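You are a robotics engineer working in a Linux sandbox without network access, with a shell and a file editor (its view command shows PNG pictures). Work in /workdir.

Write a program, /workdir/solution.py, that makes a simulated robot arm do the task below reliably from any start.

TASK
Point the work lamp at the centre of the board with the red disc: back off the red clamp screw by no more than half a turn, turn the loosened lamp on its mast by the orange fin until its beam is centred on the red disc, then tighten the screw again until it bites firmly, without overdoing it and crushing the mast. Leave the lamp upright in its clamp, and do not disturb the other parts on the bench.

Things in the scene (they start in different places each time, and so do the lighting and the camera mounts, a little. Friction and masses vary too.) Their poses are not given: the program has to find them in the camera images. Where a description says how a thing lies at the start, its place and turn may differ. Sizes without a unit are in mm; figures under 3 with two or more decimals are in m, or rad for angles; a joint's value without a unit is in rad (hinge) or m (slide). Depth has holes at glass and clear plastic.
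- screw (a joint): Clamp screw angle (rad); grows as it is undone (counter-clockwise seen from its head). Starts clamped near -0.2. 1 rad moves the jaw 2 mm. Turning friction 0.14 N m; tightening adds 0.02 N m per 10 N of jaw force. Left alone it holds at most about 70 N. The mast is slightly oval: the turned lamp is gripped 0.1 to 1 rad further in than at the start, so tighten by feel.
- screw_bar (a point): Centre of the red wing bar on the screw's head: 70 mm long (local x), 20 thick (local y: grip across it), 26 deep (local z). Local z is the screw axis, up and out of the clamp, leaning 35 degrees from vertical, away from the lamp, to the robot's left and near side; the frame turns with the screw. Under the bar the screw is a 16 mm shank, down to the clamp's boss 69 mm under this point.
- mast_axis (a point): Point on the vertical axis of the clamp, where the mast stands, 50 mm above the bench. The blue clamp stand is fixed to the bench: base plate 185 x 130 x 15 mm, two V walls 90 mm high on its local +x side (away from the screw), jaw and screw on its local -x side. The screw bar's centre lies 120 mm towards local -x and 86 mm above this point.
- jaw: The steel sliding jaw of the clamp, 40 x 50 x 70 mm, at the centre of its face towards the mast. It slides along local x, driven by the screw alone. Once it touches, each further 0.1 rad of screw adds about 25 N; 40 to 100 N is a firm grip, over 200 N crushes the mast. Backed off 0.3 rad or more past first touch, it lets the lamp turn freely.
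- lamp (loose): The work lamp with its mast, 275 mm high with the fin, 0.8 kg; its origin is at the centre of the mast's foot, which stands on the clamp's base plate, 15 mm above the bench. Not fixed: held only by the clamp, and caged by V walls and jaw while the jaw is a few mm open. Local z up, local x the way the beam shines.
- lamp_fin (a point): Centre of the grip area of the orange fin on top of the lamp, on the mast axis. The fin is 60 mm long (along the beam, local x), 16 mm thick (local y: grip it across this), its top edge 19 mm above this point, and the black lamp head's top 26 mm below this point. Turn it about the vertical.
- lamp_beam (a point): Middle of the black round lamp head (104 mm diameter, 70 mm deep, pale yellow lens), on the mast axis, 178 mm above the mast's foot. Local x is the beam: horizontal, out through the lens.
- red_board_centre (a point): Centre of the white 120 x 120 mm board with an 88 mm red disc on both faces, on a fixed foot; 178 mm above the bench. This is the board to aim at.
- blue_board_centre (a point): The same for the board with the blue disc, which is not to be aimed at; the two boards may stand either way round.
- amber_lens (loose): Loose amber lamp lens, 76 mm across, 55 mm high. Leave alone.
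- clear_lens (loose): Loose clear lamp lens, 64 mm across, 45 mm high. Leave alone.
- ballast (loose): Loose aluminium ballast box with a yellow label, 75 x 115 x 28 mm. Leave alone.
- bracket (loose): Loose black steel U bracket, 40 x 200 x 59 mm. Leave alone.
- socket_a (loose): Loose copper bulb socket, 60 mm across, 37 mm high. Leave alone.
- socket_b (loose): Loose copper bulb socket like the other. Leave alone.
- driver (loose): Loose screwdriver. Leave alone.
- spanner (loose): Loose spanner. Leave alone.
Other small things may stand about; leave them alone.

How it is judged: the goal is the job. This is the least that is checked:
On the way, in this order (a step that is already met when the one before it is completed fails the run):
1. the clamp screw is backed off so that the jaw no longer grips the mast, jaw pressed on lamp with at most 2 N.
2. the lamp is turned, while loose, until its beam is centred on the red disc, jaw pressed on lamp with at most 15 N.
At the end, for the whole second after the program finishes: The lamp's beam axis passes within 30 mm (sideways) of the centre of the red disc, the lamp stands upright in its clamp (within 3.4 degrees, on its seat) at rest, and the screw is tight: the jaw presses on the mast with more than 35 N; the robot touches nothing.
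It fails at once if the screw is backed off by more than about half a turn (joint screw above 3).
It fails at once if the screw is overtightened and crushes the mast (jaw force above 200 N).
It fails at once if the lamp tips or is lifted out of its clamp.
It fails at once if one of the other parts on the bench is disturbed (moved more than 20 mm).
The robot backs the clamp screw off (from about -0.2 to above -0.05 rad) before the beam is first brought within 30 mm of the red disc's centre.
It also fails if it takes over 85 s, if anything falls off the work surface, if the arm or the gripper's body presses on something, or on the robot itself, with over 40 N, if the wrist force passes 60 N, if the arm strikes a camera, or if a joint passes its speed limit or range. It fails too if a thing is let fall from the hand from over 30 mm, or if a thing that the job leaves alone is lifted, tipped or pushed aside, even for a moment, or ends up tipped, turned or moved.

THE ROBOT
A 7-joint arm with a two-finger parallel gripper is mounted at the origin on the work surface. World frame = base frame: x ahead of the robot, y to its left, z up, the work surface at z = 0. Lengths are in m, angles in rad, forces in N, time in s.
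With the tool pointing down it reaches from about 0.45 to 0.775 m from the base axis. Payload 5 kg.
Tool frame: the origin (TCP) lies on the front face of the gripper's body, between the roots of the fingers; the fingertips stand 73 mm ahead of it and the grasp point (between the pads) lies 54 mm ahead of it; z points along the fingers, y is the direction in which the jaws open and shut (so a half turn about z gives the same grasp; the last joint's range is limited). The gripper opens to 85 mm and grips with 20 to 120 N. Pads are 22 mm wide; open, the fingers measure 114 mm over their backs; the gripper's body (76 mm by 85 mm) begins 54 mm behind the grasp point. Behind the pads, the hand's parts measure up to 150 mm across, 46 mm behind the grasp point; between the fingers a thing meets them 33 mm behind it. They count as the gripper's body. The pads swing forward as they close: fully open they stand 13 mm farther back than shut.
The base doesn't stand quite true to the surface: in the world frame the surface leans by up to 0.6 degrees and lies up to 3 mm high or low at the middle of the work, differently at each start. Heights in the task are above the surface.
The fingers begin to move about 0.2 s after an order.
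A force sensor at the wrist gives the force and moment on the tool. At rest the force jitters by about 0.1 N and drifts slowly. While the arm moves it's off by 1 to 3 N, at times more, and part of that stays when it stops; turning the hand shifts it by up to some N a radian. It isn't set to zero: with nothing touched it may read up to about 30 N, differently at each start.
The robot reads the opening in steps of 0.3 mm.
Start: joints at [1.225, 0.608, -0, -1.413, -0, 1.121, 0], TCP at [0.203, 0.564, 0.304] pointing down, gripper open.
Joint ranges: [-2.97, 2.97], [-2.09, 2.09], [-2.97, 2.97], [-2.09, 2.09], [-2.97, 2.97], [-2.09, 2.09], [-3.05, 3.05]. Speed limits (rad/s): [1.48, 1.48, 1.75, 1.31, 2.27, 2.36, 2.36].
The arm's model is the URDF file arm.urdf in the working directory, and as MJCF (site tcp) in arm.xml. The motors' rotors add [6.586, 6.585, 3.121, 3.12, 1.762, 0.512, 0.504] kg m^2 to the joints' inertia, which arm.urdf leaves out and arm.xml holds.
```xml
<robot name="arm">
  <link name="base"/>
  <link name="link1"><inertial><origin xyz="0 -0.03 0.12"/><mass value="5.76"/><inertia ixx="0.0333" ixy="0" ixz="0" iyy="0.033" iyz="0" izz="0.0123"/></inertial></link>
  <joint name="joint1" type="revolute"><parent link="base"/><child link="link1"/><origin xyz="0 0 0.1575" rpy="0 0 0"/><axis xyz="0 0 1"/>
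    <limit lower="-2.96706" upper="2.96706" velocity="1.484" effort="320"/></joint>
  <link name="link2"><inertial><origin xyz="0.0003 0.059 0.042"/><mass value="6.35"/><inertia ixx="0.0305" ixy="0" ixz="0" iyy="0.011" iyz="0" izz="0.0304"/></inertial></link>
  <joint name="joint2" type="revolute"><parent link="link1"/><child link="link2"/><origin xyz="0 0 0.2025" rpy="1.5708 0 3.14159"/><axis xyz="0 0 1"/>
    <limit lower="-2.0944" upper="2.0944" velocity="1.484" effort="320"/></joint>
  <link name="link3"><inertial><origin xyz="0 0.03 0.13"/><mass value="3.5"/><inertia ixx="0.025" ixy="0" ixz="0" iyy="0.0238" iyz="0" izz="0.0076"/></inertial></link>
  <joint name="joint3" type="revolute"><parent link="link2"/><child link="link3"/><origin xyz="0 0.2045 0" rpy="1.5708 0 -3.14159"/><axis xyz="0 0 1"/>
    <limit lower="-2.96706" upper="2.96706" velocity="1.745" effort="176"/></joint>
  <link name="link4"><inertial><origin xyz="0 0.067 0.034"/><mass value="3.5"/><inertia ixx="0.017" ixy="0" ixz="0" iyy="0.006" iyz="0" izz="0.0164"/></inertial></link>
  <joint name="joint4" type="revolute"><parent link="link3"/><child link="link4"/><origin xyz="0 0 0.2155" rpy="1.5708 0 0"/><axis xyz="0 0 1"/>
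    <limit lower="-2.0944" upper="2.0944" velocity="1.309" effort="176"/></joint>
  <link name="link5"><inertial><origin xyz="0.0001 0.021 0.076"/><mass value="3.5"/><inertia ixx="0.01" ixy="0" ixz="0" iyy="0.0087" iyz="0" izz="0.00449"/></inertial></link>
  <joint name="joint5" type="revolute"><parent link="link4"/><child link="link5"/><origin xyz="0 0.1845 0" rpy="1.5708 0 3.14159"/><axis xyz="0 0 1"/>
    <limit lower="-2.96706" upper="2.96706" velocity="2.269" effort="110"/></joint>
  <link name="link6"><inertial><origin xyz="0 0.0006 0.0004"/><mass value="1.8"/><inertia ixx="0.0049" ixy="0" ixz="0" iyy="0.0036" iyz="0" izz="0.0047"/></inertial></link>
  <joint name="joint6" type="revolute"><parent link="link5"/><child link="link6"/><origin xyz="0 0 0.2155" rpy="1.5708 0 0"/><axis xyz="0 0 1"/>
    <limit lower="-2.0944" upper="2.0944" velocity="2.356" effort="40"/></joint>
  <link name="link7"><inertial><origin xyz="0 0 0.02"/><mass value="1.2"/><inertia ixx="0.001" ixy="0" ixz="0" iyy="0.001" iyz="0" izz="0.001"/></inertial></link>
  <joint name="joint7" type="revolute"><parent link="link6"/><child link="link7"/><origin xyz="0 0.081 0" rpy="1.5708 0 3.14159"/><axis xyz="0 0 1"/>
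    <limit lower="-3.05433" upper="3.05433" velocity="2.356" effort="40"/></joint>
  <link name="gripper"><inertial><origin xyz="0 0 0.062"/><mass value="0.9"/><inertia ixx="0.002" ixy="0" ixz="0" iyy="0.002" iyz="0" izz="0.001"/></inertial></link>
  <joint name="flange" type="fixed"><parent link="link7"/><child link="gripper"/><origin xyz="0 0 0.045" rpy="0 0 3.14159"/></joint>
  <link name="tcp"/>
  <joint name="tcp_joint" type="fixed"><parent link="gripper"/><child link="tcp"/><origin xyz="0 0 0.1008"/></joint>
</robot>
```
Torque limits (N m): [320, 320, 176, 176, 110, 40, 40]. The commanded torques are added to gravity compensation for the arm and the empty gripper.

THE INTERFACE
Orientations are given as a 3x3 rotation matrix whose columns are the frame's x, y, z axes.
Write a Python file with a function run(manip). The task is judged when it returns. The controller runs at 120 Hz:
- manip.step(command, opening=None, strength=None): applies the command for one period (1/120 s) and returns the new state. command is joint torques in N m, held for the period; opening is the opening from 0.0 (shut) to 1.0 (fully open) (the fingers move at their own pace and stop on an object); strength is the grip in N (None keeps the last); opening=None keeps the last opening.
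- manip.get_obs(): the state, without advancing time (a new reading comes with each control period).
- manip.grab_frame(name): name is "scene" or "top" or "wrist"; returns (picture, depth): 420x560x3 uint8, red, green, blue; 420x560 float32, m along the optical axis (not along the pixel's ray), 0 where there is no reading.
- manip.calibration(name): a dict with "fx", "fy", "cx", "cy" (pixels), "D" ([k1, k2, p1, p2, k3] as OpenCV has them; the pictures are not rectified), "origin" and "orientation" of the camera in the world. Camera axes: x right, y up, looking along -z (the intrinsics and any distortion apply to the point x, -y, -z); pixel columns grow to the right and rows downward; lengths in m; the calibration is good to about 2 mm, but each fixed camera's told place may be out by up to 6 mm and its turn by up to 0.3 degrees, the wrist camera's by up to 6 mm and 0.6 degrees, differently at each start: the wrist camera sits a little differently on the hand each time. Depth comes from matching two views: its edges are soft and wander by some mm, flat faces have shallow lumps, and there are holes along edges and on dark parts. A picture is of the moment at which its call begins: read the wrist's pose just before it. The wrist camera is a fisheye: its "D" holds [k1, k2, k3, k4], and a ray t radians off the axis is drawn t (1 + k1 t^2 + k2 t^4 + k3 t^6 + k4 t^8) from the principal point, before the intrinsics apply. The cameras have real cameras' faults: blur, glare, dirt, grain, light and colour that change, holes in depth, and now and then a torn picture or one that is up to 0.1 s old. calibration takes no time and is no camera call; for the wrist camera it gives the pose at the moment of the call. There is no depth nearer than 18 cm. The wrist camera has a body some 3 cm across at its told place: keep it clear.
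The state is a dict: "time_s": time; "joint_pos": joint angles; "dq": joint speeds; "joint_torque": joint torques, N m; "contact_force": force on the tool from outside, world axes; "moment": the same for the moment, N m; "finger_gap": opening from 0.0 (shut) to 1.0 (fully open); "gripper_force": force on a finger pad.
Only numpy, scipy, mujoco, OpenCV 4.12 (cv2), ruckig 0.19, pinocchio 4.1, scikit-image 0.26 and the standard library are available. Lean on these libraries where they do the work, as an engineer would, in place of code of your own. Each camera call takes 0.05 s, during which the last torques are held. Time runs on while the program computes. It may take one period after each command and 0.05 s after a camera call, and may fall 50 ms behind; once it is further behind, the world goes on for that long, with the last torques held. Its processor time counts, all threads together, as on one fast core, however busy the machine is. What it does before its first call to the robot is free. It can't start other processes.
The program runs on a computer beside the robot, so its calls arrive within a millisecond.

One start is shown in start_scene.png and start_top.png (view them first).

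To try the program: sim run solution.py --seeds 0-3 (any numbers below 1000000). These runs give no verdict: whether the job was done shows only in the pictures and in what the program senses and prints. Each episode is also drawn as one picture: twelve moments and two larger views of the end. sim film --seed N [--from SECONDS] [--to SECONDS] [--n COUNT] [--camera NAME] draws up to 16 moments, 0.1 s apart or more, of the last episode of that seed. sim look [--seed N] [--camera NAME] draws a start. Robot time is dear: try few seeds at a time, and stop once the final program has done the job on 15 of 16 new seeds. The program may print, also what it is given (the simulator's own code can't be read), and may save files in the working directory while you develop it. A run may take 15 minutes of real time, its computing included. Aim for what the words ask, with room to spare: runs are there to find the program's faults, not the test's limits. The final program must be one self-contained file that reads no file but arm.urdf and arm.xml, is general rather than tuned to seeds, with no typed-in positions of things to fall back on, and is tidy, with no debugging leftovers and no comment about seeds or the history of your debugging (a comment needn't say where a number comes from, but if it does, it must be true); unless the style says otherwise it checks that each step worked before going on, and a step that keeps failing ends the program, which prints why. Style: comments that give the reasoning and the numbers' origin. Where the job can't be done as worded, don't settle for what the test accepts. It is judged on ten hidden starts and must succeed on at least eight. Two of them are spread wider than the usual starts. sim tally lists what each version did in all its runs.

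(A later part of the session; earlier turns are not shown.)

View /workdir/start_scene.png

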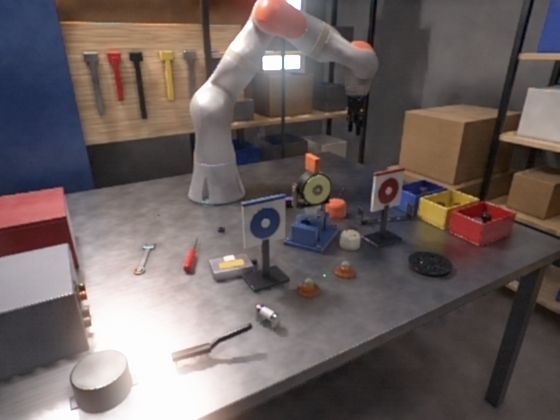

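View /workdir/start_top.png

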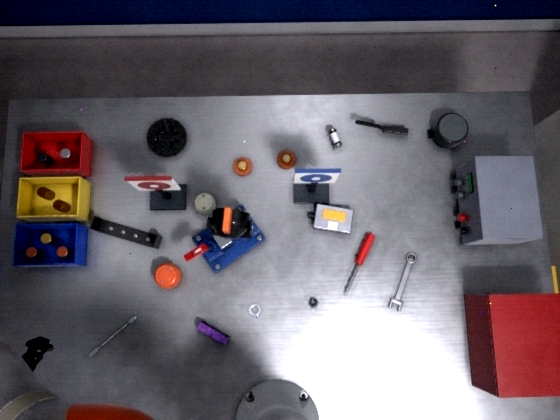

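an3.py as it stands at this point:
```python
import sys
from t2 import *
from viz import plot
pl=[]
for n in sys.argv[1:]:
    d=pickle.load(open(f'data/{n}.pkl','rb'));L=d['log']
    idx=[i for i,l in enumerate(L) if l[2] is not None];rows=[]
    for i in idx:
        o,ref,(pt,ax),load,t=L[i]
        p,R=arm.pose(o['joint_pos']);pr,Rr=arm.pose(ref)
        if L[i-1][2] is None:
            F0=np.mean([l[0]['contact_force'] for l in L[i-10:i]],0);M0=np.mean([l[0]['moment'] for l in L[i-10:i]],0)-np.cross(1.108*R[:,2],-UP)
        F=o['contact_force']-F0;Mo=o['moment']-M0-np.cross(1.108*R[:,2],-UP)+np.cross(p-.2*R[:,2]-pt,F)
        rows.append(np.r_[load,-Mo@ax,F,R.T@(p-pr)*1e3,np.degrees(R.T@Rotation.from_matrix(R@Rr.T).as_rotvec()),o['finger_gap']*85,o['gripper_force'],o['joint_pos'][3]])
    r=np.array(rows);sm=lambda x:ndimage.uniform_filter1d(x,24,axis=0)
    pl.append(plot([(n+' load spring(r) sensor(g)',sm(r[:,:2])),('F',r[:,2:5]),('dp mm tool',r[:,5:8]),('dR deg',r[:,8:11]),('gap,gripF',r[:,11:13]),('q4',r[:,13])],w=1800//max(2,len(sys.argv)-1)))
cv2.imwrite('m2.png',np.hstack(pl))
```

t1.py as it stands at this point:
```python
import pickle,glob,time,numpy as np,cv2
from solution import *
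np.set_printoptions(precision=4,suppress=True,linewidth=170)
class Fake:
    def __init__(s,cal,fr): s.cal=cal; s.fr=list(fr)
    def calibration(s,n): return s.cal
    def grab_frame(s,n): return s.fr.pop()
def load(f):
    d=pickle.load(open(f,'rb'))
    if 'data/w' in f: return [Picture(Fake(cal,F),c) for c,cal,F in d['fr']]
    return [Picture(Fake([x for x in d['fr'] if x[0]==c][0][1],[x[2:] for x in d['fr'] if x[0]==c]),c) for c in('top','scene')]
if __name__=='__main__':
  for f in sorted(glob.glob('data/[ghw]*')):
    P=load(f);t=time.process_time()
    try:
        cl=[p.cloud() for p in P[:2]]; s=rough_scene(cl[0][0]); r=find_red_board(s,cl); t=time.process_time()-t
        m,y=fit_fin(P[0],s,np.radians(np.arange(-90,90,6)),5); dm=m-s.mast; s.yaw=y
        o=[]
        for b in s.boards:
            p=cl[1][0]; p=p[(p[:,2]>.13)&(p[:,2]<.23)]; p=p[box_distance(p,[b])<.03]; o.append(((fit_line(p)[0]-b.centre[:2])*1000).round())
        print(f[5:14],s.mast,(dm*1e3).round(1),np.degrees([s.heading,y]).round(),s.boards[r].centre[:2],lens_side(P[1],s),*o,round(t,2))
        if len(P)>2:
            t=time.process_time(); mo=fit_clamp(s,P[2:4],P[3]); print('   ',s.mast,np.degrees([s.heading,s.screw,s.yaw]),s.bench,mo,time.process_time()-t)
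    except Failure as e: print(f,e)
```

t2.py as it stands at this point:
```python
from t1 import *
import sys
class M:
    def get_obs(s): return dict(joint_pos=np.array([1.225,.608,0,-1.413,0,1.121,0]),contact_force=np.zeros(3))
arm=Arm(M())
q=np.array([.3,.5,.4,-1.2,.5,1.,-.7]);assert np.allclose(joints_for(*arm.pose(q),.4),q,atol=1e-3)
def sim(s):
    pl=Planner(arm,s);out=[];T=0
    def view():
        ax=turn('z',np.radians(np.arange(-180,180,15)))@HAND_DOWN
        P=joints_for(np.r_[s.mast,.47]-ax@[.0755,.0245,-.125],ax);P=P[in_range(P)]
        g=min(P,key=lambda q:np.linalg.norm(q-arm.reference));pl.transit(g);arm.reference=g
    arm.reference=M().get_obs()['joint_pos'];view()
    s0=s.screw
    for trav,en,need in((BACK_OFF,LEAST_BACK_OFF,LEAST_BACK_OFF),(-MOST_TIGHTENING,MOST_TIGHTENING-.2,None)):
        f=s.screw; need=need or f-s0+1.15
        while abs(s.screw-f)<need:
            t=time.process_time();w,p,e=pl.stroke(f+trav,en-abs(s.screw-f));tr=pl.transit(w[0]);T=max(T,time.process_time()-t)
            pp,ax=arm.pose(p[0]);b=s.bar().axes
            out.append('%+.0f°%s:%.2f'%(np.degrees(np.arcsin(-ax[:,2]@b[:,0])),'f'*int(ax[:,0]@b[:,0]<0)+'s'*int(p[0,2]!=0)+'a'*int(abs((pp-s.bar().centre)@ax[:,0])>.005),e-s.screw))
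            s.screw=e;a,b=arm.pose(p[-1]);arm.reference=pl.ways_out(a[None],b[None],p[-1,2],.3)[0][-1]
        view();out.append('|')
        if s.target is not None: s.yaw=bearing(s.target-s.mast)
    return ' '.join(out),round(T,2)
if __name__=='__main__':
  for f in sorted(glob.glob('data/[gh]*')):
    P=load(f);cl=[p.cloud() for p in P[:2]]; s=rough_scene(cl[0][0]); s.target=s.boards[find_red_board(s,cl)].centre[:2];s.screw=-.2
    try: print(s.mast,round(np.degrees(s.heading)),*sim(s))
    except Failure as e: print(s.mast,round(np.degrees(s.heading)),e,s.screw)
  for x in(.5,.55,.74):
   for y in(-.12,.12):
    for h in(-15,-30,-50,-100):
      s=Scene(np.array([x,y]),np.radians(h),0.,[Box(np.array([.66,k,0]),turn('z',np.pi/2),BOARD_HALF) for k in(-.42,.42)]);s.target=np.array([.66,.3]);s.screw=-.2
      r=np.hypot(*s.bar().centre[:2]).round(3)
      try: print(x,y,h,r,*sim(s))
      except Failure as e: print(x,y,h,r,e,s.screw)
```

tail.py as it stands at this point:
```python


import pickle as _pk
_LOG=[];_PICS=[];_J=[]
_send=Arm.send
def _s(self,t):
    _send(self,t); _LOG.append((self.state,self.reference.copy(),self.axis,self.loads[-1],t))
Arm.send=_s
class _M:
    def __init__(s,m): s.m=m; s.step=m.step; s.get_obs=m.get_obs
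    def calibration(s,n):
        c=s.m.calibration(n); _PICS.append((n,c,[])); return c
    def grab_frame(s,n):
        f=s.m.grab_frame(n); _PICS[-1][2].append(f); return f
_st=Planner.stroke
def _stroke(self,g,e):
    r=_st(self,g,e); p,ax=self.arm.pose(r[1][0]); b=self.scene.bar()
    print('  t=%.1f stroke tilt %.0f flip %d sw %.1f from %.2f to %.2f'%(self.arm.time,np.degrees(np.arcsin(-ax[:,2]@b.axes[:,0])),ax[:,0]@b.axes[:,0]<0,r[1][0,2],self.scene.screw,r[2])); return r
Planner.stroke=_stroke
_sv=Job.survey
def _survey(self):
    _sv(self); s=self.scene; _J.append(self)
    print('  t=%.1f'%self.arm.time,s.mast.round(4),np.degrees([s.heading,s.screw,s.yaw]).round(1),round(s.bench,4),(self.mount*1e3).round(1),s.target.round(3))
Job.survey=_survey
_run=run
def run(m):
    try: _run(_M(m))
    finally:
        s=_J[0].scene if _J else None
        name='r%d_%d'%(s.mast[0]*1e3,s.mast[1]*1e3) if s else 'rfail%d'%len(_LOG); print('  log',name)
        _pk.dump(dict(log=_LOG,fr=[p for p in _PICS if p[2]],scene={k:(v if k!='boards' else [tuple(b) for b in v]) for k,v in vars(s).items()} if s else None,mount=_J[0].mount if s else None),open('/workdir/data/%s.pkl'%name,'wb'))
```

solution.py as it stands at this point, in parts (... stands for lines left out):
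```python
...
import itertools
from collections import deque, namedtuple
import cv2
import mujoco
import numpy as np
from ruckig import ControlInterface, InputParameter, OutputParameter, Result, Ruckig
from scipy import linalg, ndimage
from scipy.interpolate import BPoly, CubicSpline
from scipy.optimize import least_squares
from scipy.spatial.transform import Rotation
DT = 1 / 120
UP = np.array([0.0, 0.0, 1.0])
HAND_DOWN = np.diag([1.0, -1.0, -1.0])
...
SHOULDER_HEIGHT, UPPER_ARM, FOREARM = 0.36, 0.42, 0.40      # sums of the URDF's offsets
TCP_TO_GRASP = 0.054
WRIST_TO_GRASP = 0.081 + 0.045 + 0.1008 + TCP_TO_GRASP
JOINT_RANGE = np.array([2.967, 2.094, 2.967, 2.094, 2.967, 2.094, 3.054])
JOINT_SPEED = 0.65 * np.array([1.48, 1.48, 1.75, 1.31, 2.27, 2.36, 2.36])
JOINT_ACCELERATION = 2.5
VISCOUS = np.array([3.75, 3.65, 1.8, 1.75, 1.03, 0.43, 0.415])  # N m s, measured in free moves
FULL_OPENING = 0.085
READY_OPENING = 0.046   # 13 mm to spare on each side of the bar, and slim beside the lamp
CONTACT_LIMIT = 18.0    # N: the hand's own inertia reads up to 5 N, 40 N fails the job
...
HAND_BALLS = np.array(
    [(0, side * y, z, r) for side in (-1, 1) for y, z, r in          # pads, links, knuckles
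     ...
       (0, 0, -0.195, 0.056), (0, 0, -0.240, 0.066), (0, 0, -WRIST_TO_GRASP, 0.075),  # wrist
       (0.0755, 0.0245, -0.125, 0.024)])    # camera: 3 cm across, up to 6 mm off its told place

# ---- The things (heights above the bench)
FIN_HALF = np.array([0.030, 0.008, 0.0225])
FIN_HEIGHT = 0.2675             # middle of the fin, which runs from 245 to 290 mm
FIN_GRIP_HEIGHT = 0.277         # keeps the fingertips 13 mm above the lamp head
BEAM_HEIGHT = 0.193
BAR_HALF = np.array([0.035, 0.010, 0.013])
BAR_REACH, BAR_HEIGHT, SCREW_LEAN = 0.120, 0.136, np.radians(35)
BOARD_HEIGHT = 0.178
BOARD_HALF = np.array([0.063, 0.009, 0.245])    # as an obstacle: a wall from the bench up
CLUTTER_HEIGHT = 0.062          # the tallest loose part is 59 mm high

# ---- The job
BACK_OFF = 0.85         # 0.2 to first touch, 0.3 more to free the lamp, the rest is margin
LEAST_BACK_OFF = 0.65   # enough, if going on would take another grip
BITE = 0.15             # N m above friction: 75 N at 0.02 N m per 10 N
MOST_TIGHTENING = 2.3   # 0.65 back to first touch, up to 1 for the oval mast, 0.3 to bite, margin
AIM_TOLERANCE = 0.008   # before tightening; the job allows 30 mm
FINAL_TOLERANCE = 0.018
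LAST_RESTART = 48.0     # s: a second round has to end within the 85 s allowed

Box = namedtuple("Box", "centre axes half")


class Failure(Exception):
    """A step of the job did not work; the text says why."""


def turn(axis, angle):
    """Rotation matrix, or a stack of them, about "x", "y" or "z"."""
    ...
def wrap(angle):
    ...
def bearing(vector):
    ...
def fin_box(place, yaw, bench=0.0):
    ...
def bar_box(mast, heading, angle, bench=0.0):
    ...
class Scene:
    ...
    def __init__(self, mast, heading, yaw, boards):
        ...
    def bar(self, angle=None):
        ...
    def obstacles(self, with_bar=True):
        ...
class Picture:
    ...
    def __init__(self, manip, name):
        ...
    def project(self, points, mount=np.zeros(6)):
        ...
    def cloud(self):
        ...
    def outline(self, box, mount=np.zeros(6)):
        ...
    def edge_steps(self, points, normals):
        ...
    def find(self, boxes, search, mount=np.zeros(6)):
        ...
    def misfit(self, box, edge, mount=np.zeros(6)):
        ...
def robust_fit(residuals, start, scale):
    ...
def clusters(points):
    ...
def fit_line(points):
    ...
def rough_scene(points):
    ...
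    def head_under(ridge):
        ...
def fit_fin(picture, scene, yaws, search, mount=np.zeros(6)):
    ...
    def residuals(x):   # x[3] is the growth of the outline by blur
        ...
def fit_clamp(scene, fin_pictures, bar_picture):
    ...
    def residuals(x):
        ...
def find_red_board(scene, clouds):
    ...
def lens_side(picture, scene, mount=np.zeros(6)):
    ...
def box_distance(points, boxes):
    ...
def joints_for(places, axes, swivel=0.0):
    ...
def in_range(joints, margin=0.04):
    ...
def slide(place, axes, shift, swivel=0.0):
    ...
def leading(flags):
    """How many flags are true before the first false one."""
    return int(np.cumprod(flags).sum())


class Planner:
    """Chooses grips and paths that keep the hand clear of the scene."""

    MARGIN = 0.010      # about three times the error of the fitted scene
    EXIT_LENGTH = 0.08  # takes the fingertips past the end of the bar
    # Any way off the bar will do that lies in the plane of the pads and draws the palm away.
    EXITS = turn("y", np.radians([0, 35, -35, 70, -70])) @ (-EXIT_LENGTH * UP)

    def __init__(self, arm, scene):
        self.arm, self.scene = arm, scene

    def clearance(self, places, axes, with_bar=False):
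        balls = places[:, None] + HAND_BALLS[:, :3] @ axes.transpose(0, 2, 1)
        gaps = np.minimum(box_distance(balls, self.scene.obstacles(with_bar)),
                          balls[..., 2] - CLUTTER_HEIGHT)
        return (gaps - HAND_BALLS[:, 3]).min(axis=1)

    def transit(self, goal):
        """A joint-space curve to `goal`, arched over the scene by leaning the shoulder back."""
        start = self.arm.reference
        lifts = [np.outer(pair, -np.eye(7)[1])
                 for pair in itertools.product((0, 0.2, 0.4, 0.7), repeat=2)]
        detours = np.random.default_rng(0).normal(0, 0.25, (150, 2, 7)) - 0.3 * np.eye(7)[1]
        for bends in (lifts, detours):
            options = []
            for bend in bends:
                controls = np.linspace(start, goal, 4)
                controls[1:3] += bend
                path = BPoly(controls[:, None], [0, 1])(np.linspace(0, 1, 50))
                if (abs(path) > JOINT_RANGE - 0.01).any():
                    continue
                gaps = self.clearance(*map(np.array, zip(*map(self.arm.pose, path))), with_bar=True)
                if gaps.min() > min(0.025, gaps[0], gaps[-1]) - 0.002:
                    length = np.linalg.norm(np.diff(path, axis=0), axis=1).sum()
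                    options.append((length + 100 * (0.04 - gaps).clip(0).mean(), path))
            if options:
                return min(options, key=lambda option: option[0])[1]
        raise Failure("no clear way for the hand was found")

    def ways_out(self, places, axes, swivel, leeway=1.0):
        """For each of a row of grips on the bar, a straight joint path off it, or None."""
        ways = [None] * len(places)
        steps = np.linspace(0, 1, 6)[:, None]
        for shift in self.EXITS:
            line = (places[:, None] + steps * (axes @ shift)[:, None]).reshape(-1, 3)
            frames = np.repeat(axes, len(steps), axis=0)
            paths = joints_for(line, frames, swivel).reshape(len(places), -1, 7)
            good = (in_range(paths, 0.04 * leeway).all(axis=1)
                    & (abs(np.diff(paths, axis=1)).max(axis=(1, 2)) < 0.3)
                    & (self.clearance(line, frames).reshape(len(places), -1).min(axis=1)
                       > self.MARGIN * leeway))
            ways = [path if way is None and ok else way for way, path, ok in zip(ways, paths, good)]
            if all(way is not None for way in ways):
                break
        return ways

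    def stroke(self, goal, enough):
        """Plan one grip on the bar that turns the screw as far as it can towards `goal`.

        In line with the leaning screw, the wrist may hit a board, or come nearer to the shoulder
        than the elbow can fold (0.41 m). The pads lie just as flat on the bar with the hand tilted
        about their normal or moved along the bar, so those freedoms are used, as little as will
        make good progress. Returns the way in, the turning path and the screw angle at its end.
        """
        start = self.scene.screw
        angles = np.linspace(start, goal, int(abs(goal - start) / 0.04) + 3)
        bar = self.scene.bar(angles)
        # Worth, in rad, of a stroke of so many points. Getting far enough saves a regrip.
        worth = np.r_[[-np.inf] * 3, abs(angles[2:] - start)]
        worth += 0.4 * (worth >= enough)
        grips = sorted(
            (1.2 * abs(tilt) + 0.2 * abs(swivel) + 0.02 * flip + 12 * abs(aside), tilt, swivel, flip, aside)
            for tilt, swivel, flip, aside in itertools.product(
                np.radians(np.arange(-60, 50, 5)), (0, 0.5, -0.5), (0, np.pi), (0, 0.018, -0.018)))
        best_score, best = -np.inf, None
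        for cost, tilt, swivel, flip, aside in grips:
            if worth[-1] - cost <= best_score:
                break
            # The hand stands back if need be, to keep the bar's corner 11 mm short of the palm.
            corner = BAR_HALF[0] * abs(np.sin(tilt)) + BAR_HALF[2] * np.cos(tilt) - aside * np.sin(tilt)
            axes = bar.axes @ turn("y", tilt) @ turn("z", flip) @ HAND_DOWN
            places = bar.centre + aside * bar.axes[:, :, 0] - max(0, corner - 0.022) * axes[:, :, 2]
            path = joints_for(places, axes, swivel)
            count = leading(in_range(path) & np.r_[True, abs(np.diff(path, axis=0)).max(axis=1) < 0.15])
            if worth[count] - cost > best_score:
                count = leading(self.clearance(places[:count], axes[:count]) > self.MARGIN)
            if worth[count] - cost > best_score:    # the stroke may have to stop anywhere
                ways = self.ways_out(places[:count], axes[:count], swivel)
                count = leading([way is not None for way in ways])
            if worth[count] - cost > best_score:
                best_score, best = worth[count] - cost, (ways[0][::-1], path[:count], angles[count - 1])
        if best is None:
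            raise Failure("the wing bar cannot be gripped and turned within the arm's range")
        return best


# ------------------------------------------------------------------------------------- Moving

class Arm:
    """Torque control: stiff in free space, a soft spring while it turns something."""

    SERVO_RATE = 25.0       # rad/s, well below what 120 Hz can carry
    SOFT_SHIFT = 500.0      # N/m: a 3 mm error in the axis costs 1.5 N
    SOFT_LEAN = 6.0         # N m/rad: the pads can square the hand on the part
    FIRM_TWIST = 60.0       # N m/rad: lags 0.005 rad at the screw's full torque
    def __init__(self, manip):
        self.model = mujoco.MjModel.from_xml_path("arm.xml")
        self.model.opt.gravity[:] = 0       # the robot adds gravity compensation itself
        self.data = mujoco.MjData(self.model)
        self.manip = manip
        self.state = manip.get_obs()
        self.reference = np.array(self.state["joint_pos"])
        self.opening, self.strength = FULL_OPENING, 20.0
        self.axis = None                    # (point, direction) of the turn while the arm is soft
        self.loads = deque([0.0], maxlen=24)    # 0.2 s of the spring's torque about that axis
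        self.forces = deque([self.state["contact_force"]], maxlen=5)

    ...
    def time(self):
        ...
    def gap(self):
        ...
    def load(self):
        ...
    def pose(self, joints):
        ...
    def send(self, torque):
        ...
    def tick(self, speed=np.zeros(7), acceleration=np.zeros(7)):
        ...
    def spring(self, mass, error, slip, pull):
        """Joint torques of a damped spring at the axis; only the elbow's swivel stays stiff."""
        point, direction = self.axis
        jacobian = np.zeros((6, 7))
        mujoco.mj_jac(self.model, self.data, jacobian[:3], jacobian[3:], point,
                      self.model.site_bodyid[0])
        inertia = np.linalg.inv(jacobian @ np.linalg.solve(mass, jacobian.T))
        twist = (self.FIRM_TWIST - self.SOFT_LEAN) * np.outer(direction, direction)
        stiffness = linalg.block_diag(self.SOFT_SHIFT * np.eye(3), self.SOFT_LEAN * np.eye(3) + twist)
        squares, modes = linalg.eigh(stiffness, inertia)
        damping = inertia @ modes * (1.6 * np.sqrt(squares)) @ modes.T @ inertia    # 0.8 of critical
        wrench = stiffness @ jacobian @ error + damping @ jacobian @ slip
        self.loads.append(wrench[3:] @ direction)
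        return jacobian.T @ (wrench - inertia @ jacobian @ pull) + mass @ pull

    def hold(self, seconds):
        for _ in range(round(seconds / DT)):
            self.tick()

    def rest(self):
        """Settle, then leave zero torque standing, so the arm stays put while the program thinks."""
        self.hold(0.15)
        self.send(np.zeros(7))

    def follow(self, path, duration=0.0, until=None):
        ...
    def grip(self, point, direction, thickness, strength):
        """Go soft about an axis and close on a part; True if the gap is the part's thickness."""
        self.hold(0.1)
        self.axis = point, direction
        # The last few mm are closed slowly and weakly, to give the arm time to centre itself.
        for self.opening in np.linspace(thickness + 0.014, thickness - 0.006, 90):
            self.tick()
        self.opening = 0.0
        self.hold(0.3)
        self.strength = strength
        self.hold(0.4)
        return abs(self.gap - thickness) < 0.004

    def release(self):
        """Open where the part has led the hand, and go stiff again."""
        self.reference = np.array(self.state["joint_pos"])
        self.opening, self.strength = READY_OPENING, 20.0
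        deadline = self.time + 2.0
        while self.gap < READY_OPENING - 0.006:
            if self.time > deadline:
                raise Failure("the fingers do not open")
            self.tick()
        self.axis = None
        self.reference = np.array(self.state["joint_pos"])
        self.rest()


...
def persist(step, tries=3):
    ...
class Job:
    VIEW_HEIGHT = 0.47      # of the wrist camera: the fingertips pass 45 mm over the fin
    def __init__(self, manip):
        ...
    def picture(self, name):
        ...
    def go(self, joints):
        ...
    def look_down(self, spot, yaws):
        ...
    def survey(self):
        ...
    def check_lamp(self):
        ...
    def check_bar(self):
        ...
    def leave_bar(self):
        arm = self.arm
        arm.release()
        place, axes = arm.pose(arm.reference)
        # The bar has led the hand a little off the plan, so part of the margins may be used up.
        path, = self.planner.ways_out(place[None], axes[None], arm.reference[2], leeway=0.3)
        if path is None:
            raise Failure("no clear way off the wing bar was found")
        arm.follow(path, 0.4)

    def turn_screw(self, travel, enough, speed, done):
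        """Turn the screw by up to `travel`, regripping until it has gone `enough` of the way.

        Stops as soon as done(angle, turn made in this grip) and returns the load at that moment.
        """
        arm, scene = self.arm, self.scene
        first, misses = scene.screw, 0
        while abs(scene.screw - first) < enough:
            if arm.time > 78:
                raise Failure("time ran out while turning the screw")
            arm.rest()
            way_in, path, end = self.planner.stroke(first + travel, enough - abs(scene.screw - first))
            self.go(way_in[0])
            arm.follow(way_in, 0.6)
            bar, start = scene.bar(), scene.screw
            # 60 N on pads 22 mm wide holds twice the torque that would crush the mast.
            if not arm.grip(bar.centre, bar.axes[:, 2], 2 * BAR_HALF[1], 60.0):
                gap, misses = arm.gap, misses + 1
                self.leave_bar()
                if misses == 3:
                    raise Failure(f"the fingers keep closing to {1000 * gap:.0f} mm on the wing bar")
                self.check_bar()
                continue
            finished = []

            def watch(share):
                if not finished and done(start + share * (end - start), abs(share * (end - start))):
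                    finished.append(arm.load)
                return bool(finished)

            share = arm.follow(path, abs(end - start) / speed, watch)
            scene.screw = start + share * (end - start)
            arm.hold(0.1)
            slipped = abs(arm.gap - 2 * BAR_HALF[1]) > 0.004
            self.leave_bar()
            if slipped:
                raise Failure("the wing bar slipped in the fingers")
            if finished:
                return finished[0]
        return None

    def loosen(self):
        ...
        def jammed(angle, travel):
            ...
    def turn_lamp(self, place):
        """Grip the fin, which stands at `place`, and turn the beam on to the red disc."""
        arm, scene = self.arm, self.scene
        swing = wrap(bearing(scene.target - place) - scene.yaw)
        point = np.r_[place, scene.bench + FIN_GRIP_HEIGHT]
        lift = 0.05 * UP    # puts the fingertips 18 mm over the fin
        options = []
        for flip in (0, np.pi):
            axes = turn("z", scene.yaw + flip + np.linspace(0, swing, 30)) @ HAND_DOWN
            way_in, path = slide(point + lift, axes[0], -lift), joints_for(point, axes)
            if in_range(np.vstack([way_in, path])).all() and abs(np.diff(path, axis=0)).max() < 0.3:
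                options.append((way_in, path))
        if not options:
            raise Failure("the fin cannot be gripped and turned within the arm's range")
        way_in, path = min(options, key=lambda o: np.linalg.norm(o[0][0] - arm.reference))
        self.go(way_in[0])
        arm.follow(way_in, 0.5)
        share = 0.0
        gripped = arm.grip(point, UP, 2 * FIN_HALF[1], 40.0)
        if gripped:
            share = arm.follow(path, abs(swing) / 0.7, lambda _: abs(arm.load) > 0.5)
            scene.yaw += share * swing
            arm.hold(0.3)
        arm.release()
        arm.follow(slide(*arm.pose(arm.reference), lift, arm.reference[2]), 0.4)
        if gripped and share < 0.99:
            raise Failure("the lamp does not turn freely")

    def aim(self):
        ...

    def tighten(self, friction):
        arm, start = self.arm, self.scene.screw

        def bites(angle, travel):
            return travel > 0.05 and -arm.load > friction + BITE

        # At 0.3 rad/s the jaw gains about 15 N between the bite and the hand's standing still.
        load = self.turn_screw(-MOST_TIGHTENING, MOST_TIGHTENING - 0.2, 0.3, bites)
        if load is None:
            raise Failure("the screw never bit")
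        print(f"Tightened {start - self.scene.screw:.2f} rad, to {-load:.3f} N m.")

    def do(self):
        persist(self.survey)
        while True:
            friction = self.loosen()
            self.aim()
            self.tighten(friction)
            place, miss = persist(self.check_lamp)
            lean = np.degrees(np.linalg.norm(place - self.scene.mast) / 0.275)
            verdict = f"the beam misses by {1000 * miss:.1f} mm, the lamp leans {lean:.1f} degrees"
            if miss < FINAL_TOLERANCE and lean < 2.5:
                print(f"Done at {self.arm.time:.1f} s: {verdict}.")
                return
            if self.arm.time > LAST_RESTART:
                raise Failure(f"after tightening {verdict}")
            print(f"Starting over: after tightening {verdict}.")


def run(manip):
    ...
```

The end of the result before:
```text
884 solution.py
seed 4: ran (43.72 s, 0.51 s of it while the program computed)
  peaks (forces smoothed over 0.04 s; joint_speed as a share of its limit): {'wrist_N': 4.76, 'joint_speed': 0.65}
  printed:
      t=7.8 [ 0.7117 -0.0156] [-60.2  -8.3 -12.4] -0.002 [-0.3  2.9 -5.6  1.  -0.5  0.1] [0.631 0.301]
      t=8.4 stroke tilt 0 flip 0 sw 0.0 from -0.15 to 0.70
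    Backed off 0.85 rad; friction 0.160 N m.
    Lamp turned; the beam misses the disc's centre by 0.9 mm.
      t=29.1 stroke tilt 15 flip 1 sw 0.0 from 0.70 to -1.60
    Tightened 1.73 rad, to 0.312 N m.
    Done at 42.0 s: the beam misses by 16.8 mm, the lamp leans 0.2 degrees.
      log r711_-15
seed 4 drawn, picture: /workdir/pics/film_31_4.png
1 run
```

```bash
cd /workdir; python3 an3.py r711_-15; grep -c '' solution.py; grep -n '^class\|^def' solution.py
```

View /workdir/m2.png

View /workdir/pics/film_31_4.png

```text
884
71:class Failure(Exception):
75:def turn(axis, angle):
80:def wrap(angle):
84:def bearing(vector):
88:def fin_box(place, yaw, bench=0.0):
92:def bar_box(mast, heading, angle, bench=0.0):
99:class Scene:
130:class Picture:
219:def robust_fit(residuals, start, scale):
230:def clusters(points):
241:def fit_line(points):
258:def rough_scene(points):
292:def fit_fin(picture, scene, yaws, search, mount=np.zeros(6)):
303:def fit_clamp(scene, fin_pictures, bar_picture):
333:def find_red_board(scene, clouds):
347:def lens_side(picture, scene, mount=np.zeros(6)):
371:def box_distance(points, boxes):
377:def joints_for(places, axes, swivel=0.0):
399:def in_range(joints, margin=0.04):
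404:def slide(place, axes, shift, swivel=0.0):
409:def leading(flags):
414:class Planner:
512:class Arm:
656:def persist(step, tries=3):
667:class Job:
878:def run(manip):
```

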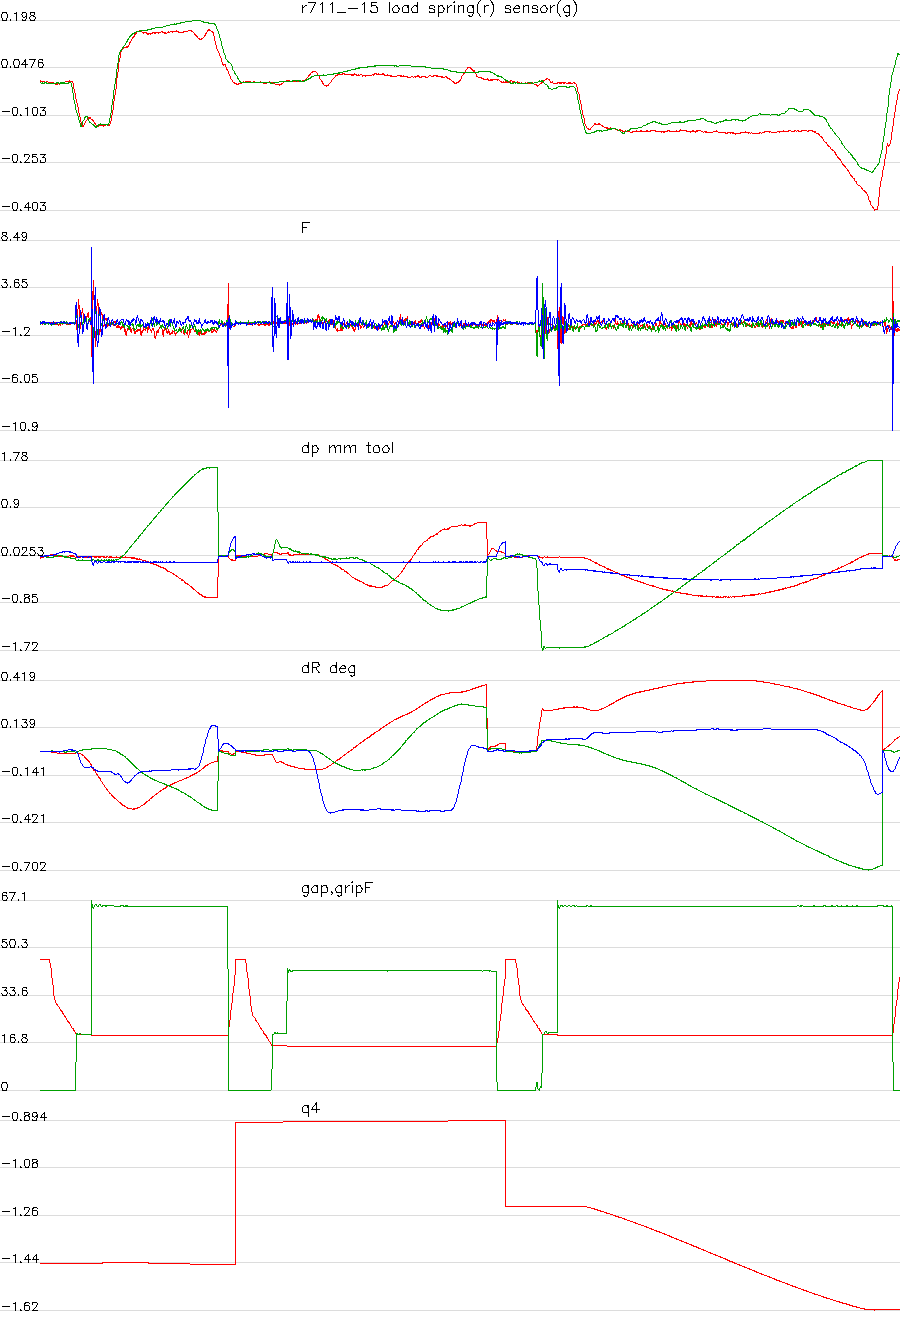

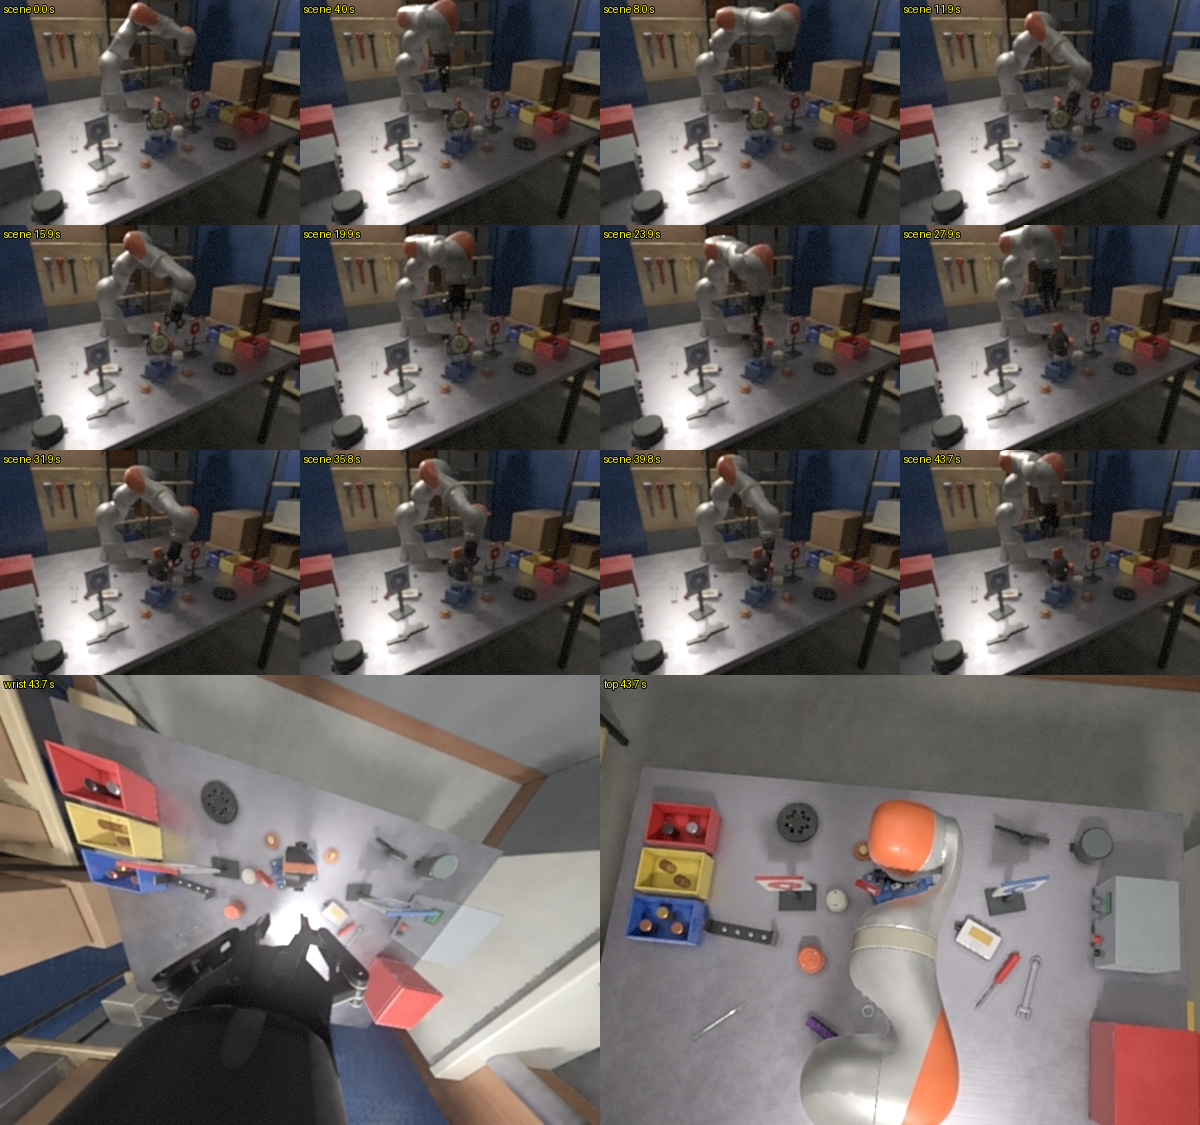

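```bash
cd /workdir; cat > an4.py <<'E'
import sys
from t1 import *
rows=[]
for n in sys.argv[1:]:
    d=pickle.load(open(f'data/{n}.pkl','rb'));s=Scene(0,0,0,[]);vars(s).update(d['scene']);mo=d['mount'];r=[]
    C=turn('z',s.heading)[:2,:2]
    for c,cal,F in d['fr'][2:]:
        p=Picture(Fake(cal,F),c)
        im=cv2.resize(p.colour.astype(np.uint8)[...,::-1],None,fx=5,fy=5,interpolation=cv2.INTER_CUBIC)
        try: pl,y=fit_fin(p,s,np.radians(np.arange(-90,90,6))+s.yaw,12,mo)
        except Failure as e: print(e);pl,y=s.mast,0
        print(n,(C.T@(pl-s.mast)*1e3).round(1),'yaw',np.degrees(y).round(2),'to target',np.degrees(bearing(s.target-pl)).round(2))
        for b in(fin_box(pl,y,s.bench),s.bar(-.2)): cv2.polylines(im,[((p.outline(b,mo)[0]+.5)*5).astype(np.int32)],True,(0,255,0))
        c=(p.project(np.array([(s.bar().centre*.6+np.r_[s.mast,.27]*.4)]))[0]*5).astype(int);r.append(cv2.getRectSubPix(im,(450,450),tuple(map(float,c))))
    r=r[:3]+r[-3:]; rows.append(np.hstack(r))
cv2.imwrite('m.png',np.vstack(rows) if len(rows)>1 else np.vstack(np.hsplit(rows[0],2)))
E
python3 an4.py r711_-15
```

View /workdir/m.png

```text
r711_-15 [0. 0.] yaw 168.19 to target 104.29
r711_-15 [0. 0.] yaw 167.21 to target 104.29
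r711_-15 [3.5 0.5] yaw 167.4 to target 104.53
r711_-15 [-0.2 -0.2] yaw 167.43 to target 104.25
r711_-15 [-1.3 -0.9] yaw 104.2 to target 104.07
r711_-15 [-0.6  0.8] yaw 101.33 to target 104.39
```

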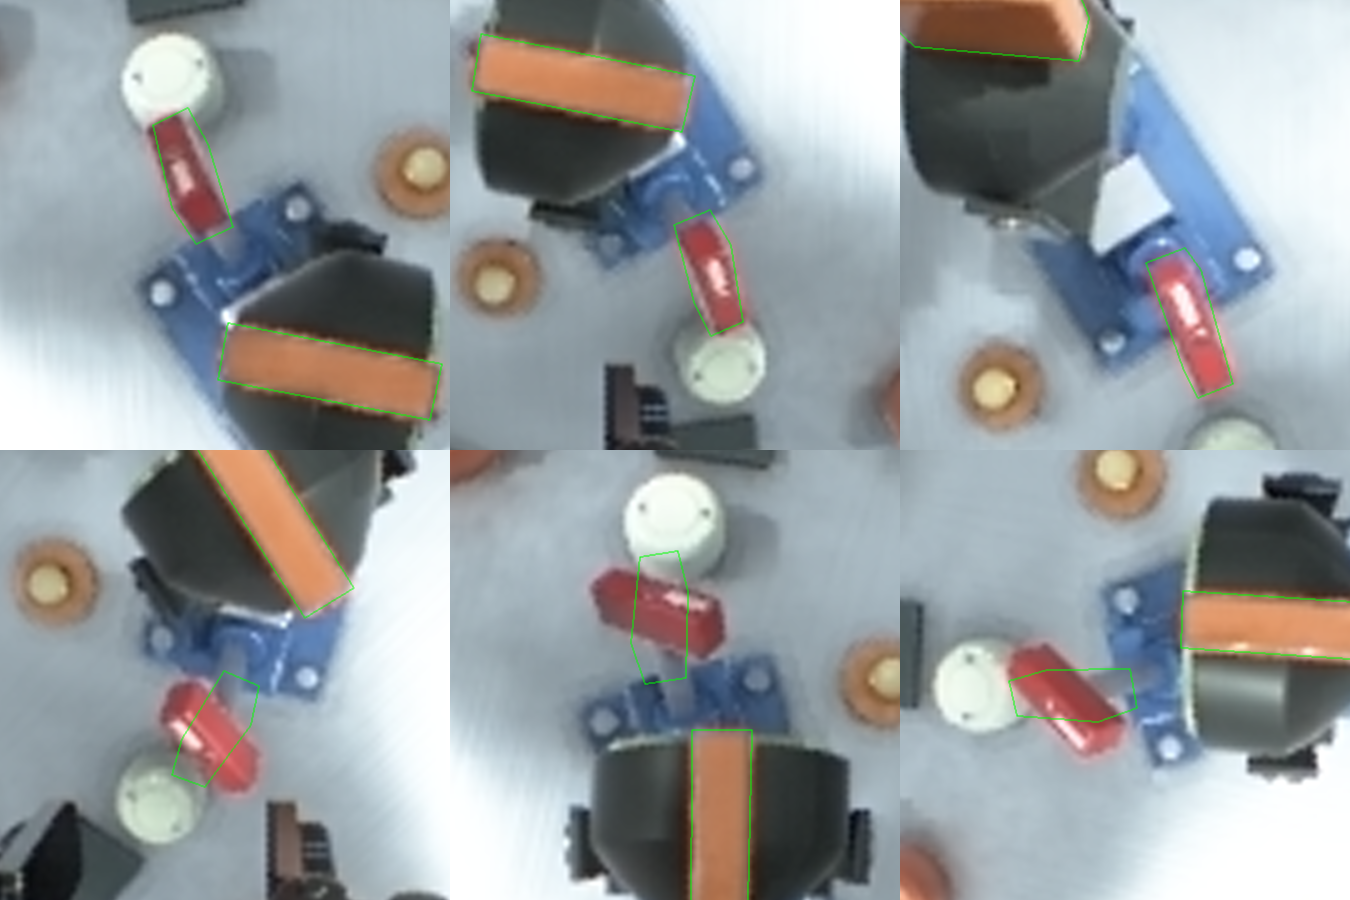

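```bash
cd /workdir; cat > ed.py <<'E'
s=open('solution.py').read()
def rep(a,b):
    global s
    assert s.count(a)==1,a
    s=s.replace(a,b)
def between(a,b,new):
    global s
    i=s.index(a);j=s.index(b,i);s=s[:i]+new+s[j:]
def save(): open('solution.py','w').write(s)
E
python3 - <<'E'
from ed import *
rep("BITE = 0.15             # N m above friction: 75 N at 0.02 N m per 10 N","BITE = 0.12             # N m above friction: 60 N at 0.02 N m per 10 N\nSEATING_FORCE = 4.0     # N: half the lamp's weight, enough to slide its foot as it turns")
rep("FINAL_TOLERANCE = 0.018\nLAST_RESTART = 48.0     # s: a second round has to end within the 85 s allowed","FINAL_TOLERANCE = 0.015\nDEADLINE = 80.0         # s: leaves time to let go within the 85 s allowed")
rep("arm.time > 78","arm.time > DEADLINE")
rep("BEAM_HEIGHT = 0.193\n","BEAM_HEIGHT = 0.193\nCLAMP_HEIGHT = 0.050            # about half way up the V walls\n")
rep("        self.loads = deque","        self.push = np.zeros(3)             # force added to the spring's at that point\n        self.loads = deque")
rep("        self.loads.append(wrench[3:] @ direction)\n","        wrench[:3] += self.push\n        self.loads.append(wrench[3:] @ direction)\n")
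rep('''    def rest(self):''','''    def press(self, force):
        """Change the push smoothly, over a quarter of a second."""
        for self.push in np.linspace(self.push, force, 30):
            self.tick()

    def rest(self):''')
rep('''        self.reference = np.array(self.state["joint_pos"])
        self.opening, self.strength = READY''','''        self.reference, self.push = np.array(self.state["joint_pos"]), np.zeros(3)
        self.opening, self.strength = READY''')
between("        gripped = arm.grip(point, UP","        arm.release()",'''        gripped = arm.grip(np.r_[place, CLAMP_HEIGHT], UP, 2 * FIN_HALF[1], 80.0)
        if gripped:
            # A mast left off its seat would be rolled out of aim when the jaw shoves it home, so
            # it is kept against the V walls. The push acts at their height and cannot tip it.
            arm.press(SEATING_FORCE * turn("z", scene.heading)[:, 0])
            share = arm.follow(path, abs(swing) / 0.7, lambda _: abs(arm.load) > 0.5)
            scene.yaw += share * swing
            arm.hold(0.2)
            arm.press(np.zeros(3))
''')
rep("# At 0.3 rad/s the jaw gains about 15 N between","# At 0.35 rad/s the jaw gains about 20 N between")
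rep("0.2, 0.3, bites","0.2, 0.35, bites")
rep("            friction = self.loosen()\n","            began = self.arm.time\n            friction = self.loosen()\n")
rep("            if self.arm.time > LAST_RESTART:","            if 2 * self.arm.time - began > DEADLINE:    # no time for another such round")
save()
E
cat solution.py tail.py > dev.py; sim run dev.py --seeds 4,9
```

```text
seed 4: ran (42.68 s, 0.48 s of it while the program computed)
  peaks (forces smoothed over 0.04 s; joint_speed as a share of its limit): {'wrist_N': 4.73, 'joint_speed': 0.65}
  printed:
      t=7.9 [ 0.7117 -0.0155] [-60.2  -8.3 -12.5] -0.0019 [-0.3  2.9 -5.5  1.  -0.4  0.1] [0.631 0.301]
      t=8.4 stroke tilt 0 flip 0 sw 0.0 from -0.15 to 0.70
    Backed off 0.85 rad; friction 0.160 N m.
    Lamp turned; the beam misses the disc's centre by 4.8 mm.
      t=29.0 stroke tilt 15 flip 1 sw 0.0 from 0.70 to -1.60
    Tightened 1.68 rad, to 0.280 N m.
    Done at 40.9 s: the beam misses by 0.2 mm, the lamp leans 0.2 degrees.
      log r711_-15
seed 9: ran (9.87 s, 0.44 s of it while the program computed)
  peaks (forces smoothed over 0.04 s; joint_speed as a share of its limit): {'wrist_N': 2.76, 'joint_speed': 0.65}
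  printed:
      t=7.8 [0.5019 0.0955] [-26.8 -12.9  28. ] 0.0008 [-2.6 -0.1  1.9  0.4 -0.9  0.1] [ 0.655 -0.209]
    Stopped: the wing bar cannot be gripped and turned within the arm's range.
      log r501_95
seed 4 drawn, picture: /workdir/pics/film_33_4.png
seed 9 drawn, picture: /workdir/pics/film_33_9.png
2 run
```

```bash
cd /workdir; python3 - <<'E'
from ed import *
between("    def stroke(self","# ------------------------------------------------------------------------------------- Moving",'''    def stroke(self, goal, enough):
        """Plan one grip on the bar that turns the screw as far as it can towards `goal`.

        In line with the leaning screw, the wrist may hit a board, or come nearer to the shoulder
        than the elbow can fold (0.41 m). But any firm grip will do if the hand then swings about
        the screw's axis. So the hand may be tilted about the pads' normal, which keeps them flat
        on the bar, and less readily rolled about the bar's length, which has them bite its edges.
        """
        start = self.scene.screw
        angles = np.linspace(start, goal, int(abs(goal - start) / 0.04) + 3)
        bar = self.scene.bar(angles)
        # Worth, in rad, of a stroke of so many points. Getting far enough saves a regrip.
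        worth = np.r_[[-np.inf] * 3, abs(angles[2:] - start)]
        worth += 0.3 * (worth >= enough)
        grips = sorted(
            (1.5 * abs(tilt) + 3 * abs(roll) + 0.2 * abs(swivel) + 0.02 * flip, tilt, roll, swivel, flip)
            for tilt, roll, swivel, flip in itertools.product(
                np.radians(np.arange(-50, 45, 5)), np.radians([0, 10, -10, 20, -20]),
                (0, 0.5, -0.5), (0, np.pi)))
        best_score, best = -np.inf, None
        for cost, tilt, roll, swivel, flip in grips:
            if worth[-1] - cost <= best_score:
                break
            in_bar = turn("x", roll) @ turn("y", tilt) @ turn("z", flip) @ HAND_DOWN
            _, half_width, half_depth = BAR_HALF @ abs(in_bar)
            # The hand stands back if need be, to keep the bar's corner 11 mm short of the palm.
            axes = bar.axes @ in_bar
            places = bar.centre - max(0, half_depth - 0.022) * axes[:, :, 2]
            path = joints_for(places, axes, swivel)
            count = leading(in_range(path) & np.r_[True, abs(np.diff(path, axis=0)).max(axis=1) < 0.15])
            if worth[count] - cost > best_score:
                count = leading(self.clearance(places[:count], axes[:count]) > self.MARGIN)
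            if worth[count] - cost > best_score:    # the stroke may have to stop anywhere
                ways = self.ways_out(places[:count], axes[:count], swivel)
                count = leading([way is not None for way in ways])
            if worth[count] - cost > best_score:
                best_score = worth[count] - cost
                best = Stroke(ways[0][::-1], path[:count], angles[count - 1], 2 * half_width)
        if best is None:
            raise Failure("the wing bar cannot be gripped and turned within the arm's range")
        return best


''')
rep('Box = namedtuple("Box", "centre axes half")\n','Box = namedtuple("Box", "centre axes half")\nStroke = namedtuple("Stroke", "way_in path end width")  # joint paths, last screw angle, finger gap\n')
rep("way_in, path, end = self.planner.stroke(first + travel, enough - abs(scene.screw - first))","way_in, path, end, width = self.planner.stroke(first + travel,\n                                                           enough - abs(scene.screw - first))")
rep("bar.axes[:, 2], 2 * BAR_HALF[1], 60.0)","bar.axes[:, 2], width, 60.0)")
rep("            finished = []\n","            finished, held = [], arm.gap\n")
rep("abs(arm.gap - 2 * BAR_HALF[1]) > 0.004","abs(arm.gap - held) > 0.004")
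rep("SOFT_LEAN = 6.0         # N m/rad: the pads can square the hand on the part","SOFT_LEAN = 20.0        # N m/rad: a degree's error in the axis costs 0.35 N m")
rep("abs(self.gap - thickness) < 0.004","abs(self.gap - thickness) < 0.005")
save()
E
sed -i "s/w,p,e=pl.stroke/w,p,e,_=pl.stroke/; s/'a'\*int(abs((pp-s.bar().centre)@ax\[:,0\])>.005)/('r%.0f'%np.degrees(np.arcsin(ax[:,1]@b[:,2])) if _>.021 else '')/; s/in(.5,.55,.74)/in(.46,.5,.55,.74)/" t2.py; sed -i "s/stroke tilt %.0f flip/stroke width %.3f tilt %.0f flip/; s/%(self.arm.time,np.degrees(np.arcsin/%(self.arm.time,r[3],np.degrees(np.arcsin/" tail.py; python3 t2.py
```

```text
[ 0.6266 -0.0491] -75 +10°:0.85 | +20°f:-2.30 | 0.27
[ 0.6177 -0.0071] -29 +15°:0.85 | +5°r10:-1.83 -15°:-0.47 | 0.15
[0.6565 0.0442] -56 +0°:0.85 | +5°f:-2.30 | 0.1
[ 0.6466 -0.0923] -87 +10°:0.85 | +35°f:-2.30 | 0.16
[0.6269 0.0157] -70 +0°:0.85 | +0°f:-2.30 | 0.07
[ 0.7053 -0.0176] -61 +0°:0.85 | +15°f:-2.30 | 0.1
[0.509  0.0988] -28 +5°r20:0.85 | +5°r20:-1.48 -30°f:-0.82 | 0.2
[ 0.6148 -0.0069] -76 +0°:0.85 | +0°f:-2.30 | 0.08
[ 0.5426 -0.0872] -58 +15°:0.85 | +0°fr-10:-2.30 | 0.1
[0.4972 0.0345] -61 +0°:0.85 | +0°f:-2.30 | 0.07
[0.6672 0.056 ] -83 -0°:0.85 | +30°f:-2.30 | 0.1
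[ 0.5613 -0.0004] -35 +10°r10:0.85 | +0°r20:-1.91 -15°:-0.39 | 0.15
[ 0.5406 -0.0522] -72 +0°:0.85 | +0°f:-2.30 | 0.07
[ 0.4733 -0.0207] -71 +0°:0.85 | +0°f:-2.30 | 0.08
[ 0.5467 -0.0164] -44 +5°r10:0.85 | +0°r20:-2.22 | 0.11
[0.6235 0.062 ] -61 +0°:0.85 | +0°f:-2.30 | 0.07
[ 0.5762 -0.0839] -72 +0°:0.85 | +0°f:-2.30 | 0.08
[0.6038 0.0537] -76 +0°r-20:0.85 | +10°fr20:-2.18 | 0.26
[ 0.4674 -0.1073] -81 +0°:0.85 | +0°f:-2.30 | 0.06
[0.5489 0.0017] -43 +0°r10:0.85 | +0°fr-20:-2.30 | 0.11
[ 0.4893 -0.0002] -56 +0°r10:0.85 | -5°fr-10:-2.30 | 0.11
[ 0.6787 -0.0014] -69 +30°f:0.81 | +30°f:-2.30 | 0.27
[ 0.5584 -0.0442] -61 +0°:0.85 | +0°f:-2.30 | 0.07
[ 0.615  -0.0433] -68 +0°:0.85 | +5°f:-2.30 | 0.08
[0.6571 0.0461] -63 +0°:0.85 | +0°f:-2.30 | 0.06
[0.6932 0.0589] -51 +10°:0.70 | +25°f:-2.30 | 0.34
0.46 -0.12 -15 0.355 the wing bar cannot be gripped and turned within the arm's range -0.2
0.46 -0.12 -30 0.361 the wing bar cannot be gripped and turned within the arm's range -0.2
0.46 -0.12 -50 0.384 +30°fr-20:0.85 | +35°f:-0.27 +35°fr-10:-0.31 +25°r20:-0.16 +30°r20:-0.12 -50°sr20:-1.44 | 0.19
0.46 -0.12 -100 0.481 +0°:0.85 | +0°f:-2.30 | 0.02
0.46 0.12 -15 0.376 the wing bar cannot be gripped and turned within the arm's range -0.16864406779661018
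0.46 0.12 -30 0.399 +5°r20:0.85 | +5°r20:-1.13 -35°f:-1.17 | 0.18
0.46 0.12 -50 0.438 +0°:0.85 | +0°f:-2.30 | 0.02
0.46 0.12 -100 0.537 -0°:0.85 | +0°f:-2.30 | 0.02
0.5 -0.12 -15 0.394 the wing bar cannot be gripped and turned within the arm's range 0.6499999999999999
0.5 -0.12 -30 0.401 the wing bar cannot be gripped and turned within the arm's range -0.16864406779661018
0.5 -0.12 -50 0.424 +10°r20:0.85 | +10°r20:-1.17 -45°f:-1.13 | 0.18
0.5 -0.12 -100 0.521 +0°:0.85 | +0°f:-2.30 | 0.02
0.5 0.12 -15 0.413 +35°fr-10:0.85 | +35°f:-0.55 +35°fr-10:-0.31 +25°r20:-0.15 -45°sr20:-1.29 | 0.18
0.5 0.12 -30 0.435 +0°r20:0.85 | +0°r20:-1.87 -15°:-0.43 | 0.15
0.5 0.12 -50 0.473 +0°:0.85 | +0°f:-2.30 | 0.02
0.5 0.12 -100 0.573 -0°:0.85 | +0°f:-2.30 | 0.02
0.55 -0.12 -15 0.443 the wing bar cannot be gripped and turned within the arm's range -0.89818401937046
0.55 -0.12 -30 0.45 +35°f:0.85 | +35°f:-1.01 +40°:-0.19 -50°sr20:-1.10 | 0.19
0.55 -0.12 -50 0.474 +5°r10:0.85 | +0°r20:-2.03 | 0.14
0.55 -0.12 -100 0.571 +0°:0.85 | +0°f:-2.30 | 0.02
0.55 0.12 -15 0.46 +30°f:0.85 | +15°r20:-1.52 -35°:-0.78 | 0.19
0.55 0.12 -30 0.481 +0°r10:0.85 | +0°fr-10:-2.07 | 0.09
0.55 0.12 -50 0.518 +0°:0.85 | +0°f:-2.30 | 0.02
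0.55 0.12 -100 0.619 -0°:0.85 | +20°f:-2.30 | 0.06
0.74 -0.12 -15 0.63 +0°s:0.85 | +0°fs:-2.30 | 0.02
0.74 -0.12 -30 0.639 +0°:0.85 | +0°f:-2.30 | 0.02
0.74 -0.12 -50 0.663 +0°:0.85 | +0°f:-2.30 | 0.02
0.74 -0.12 -100 0.761 +5°:0.85 | -0°f:-2.30 | 0.06
0.74 0.12 -15 0.642 +0°:0.85 | +0°f:-2.30 | 0.02
0.74 0.12 -30 0.661 +0°:0.85 | +0°f:-2.30 | 0.02
0.74 0.12 -50 0.696 +0°:0.85 | +10°f:-2.30 | 0.05
0.74 0.12 -100 0.797 +15°r-20:0.85 | +15°r-20:-0.97 +20°f:-1.06 | 0.2
```

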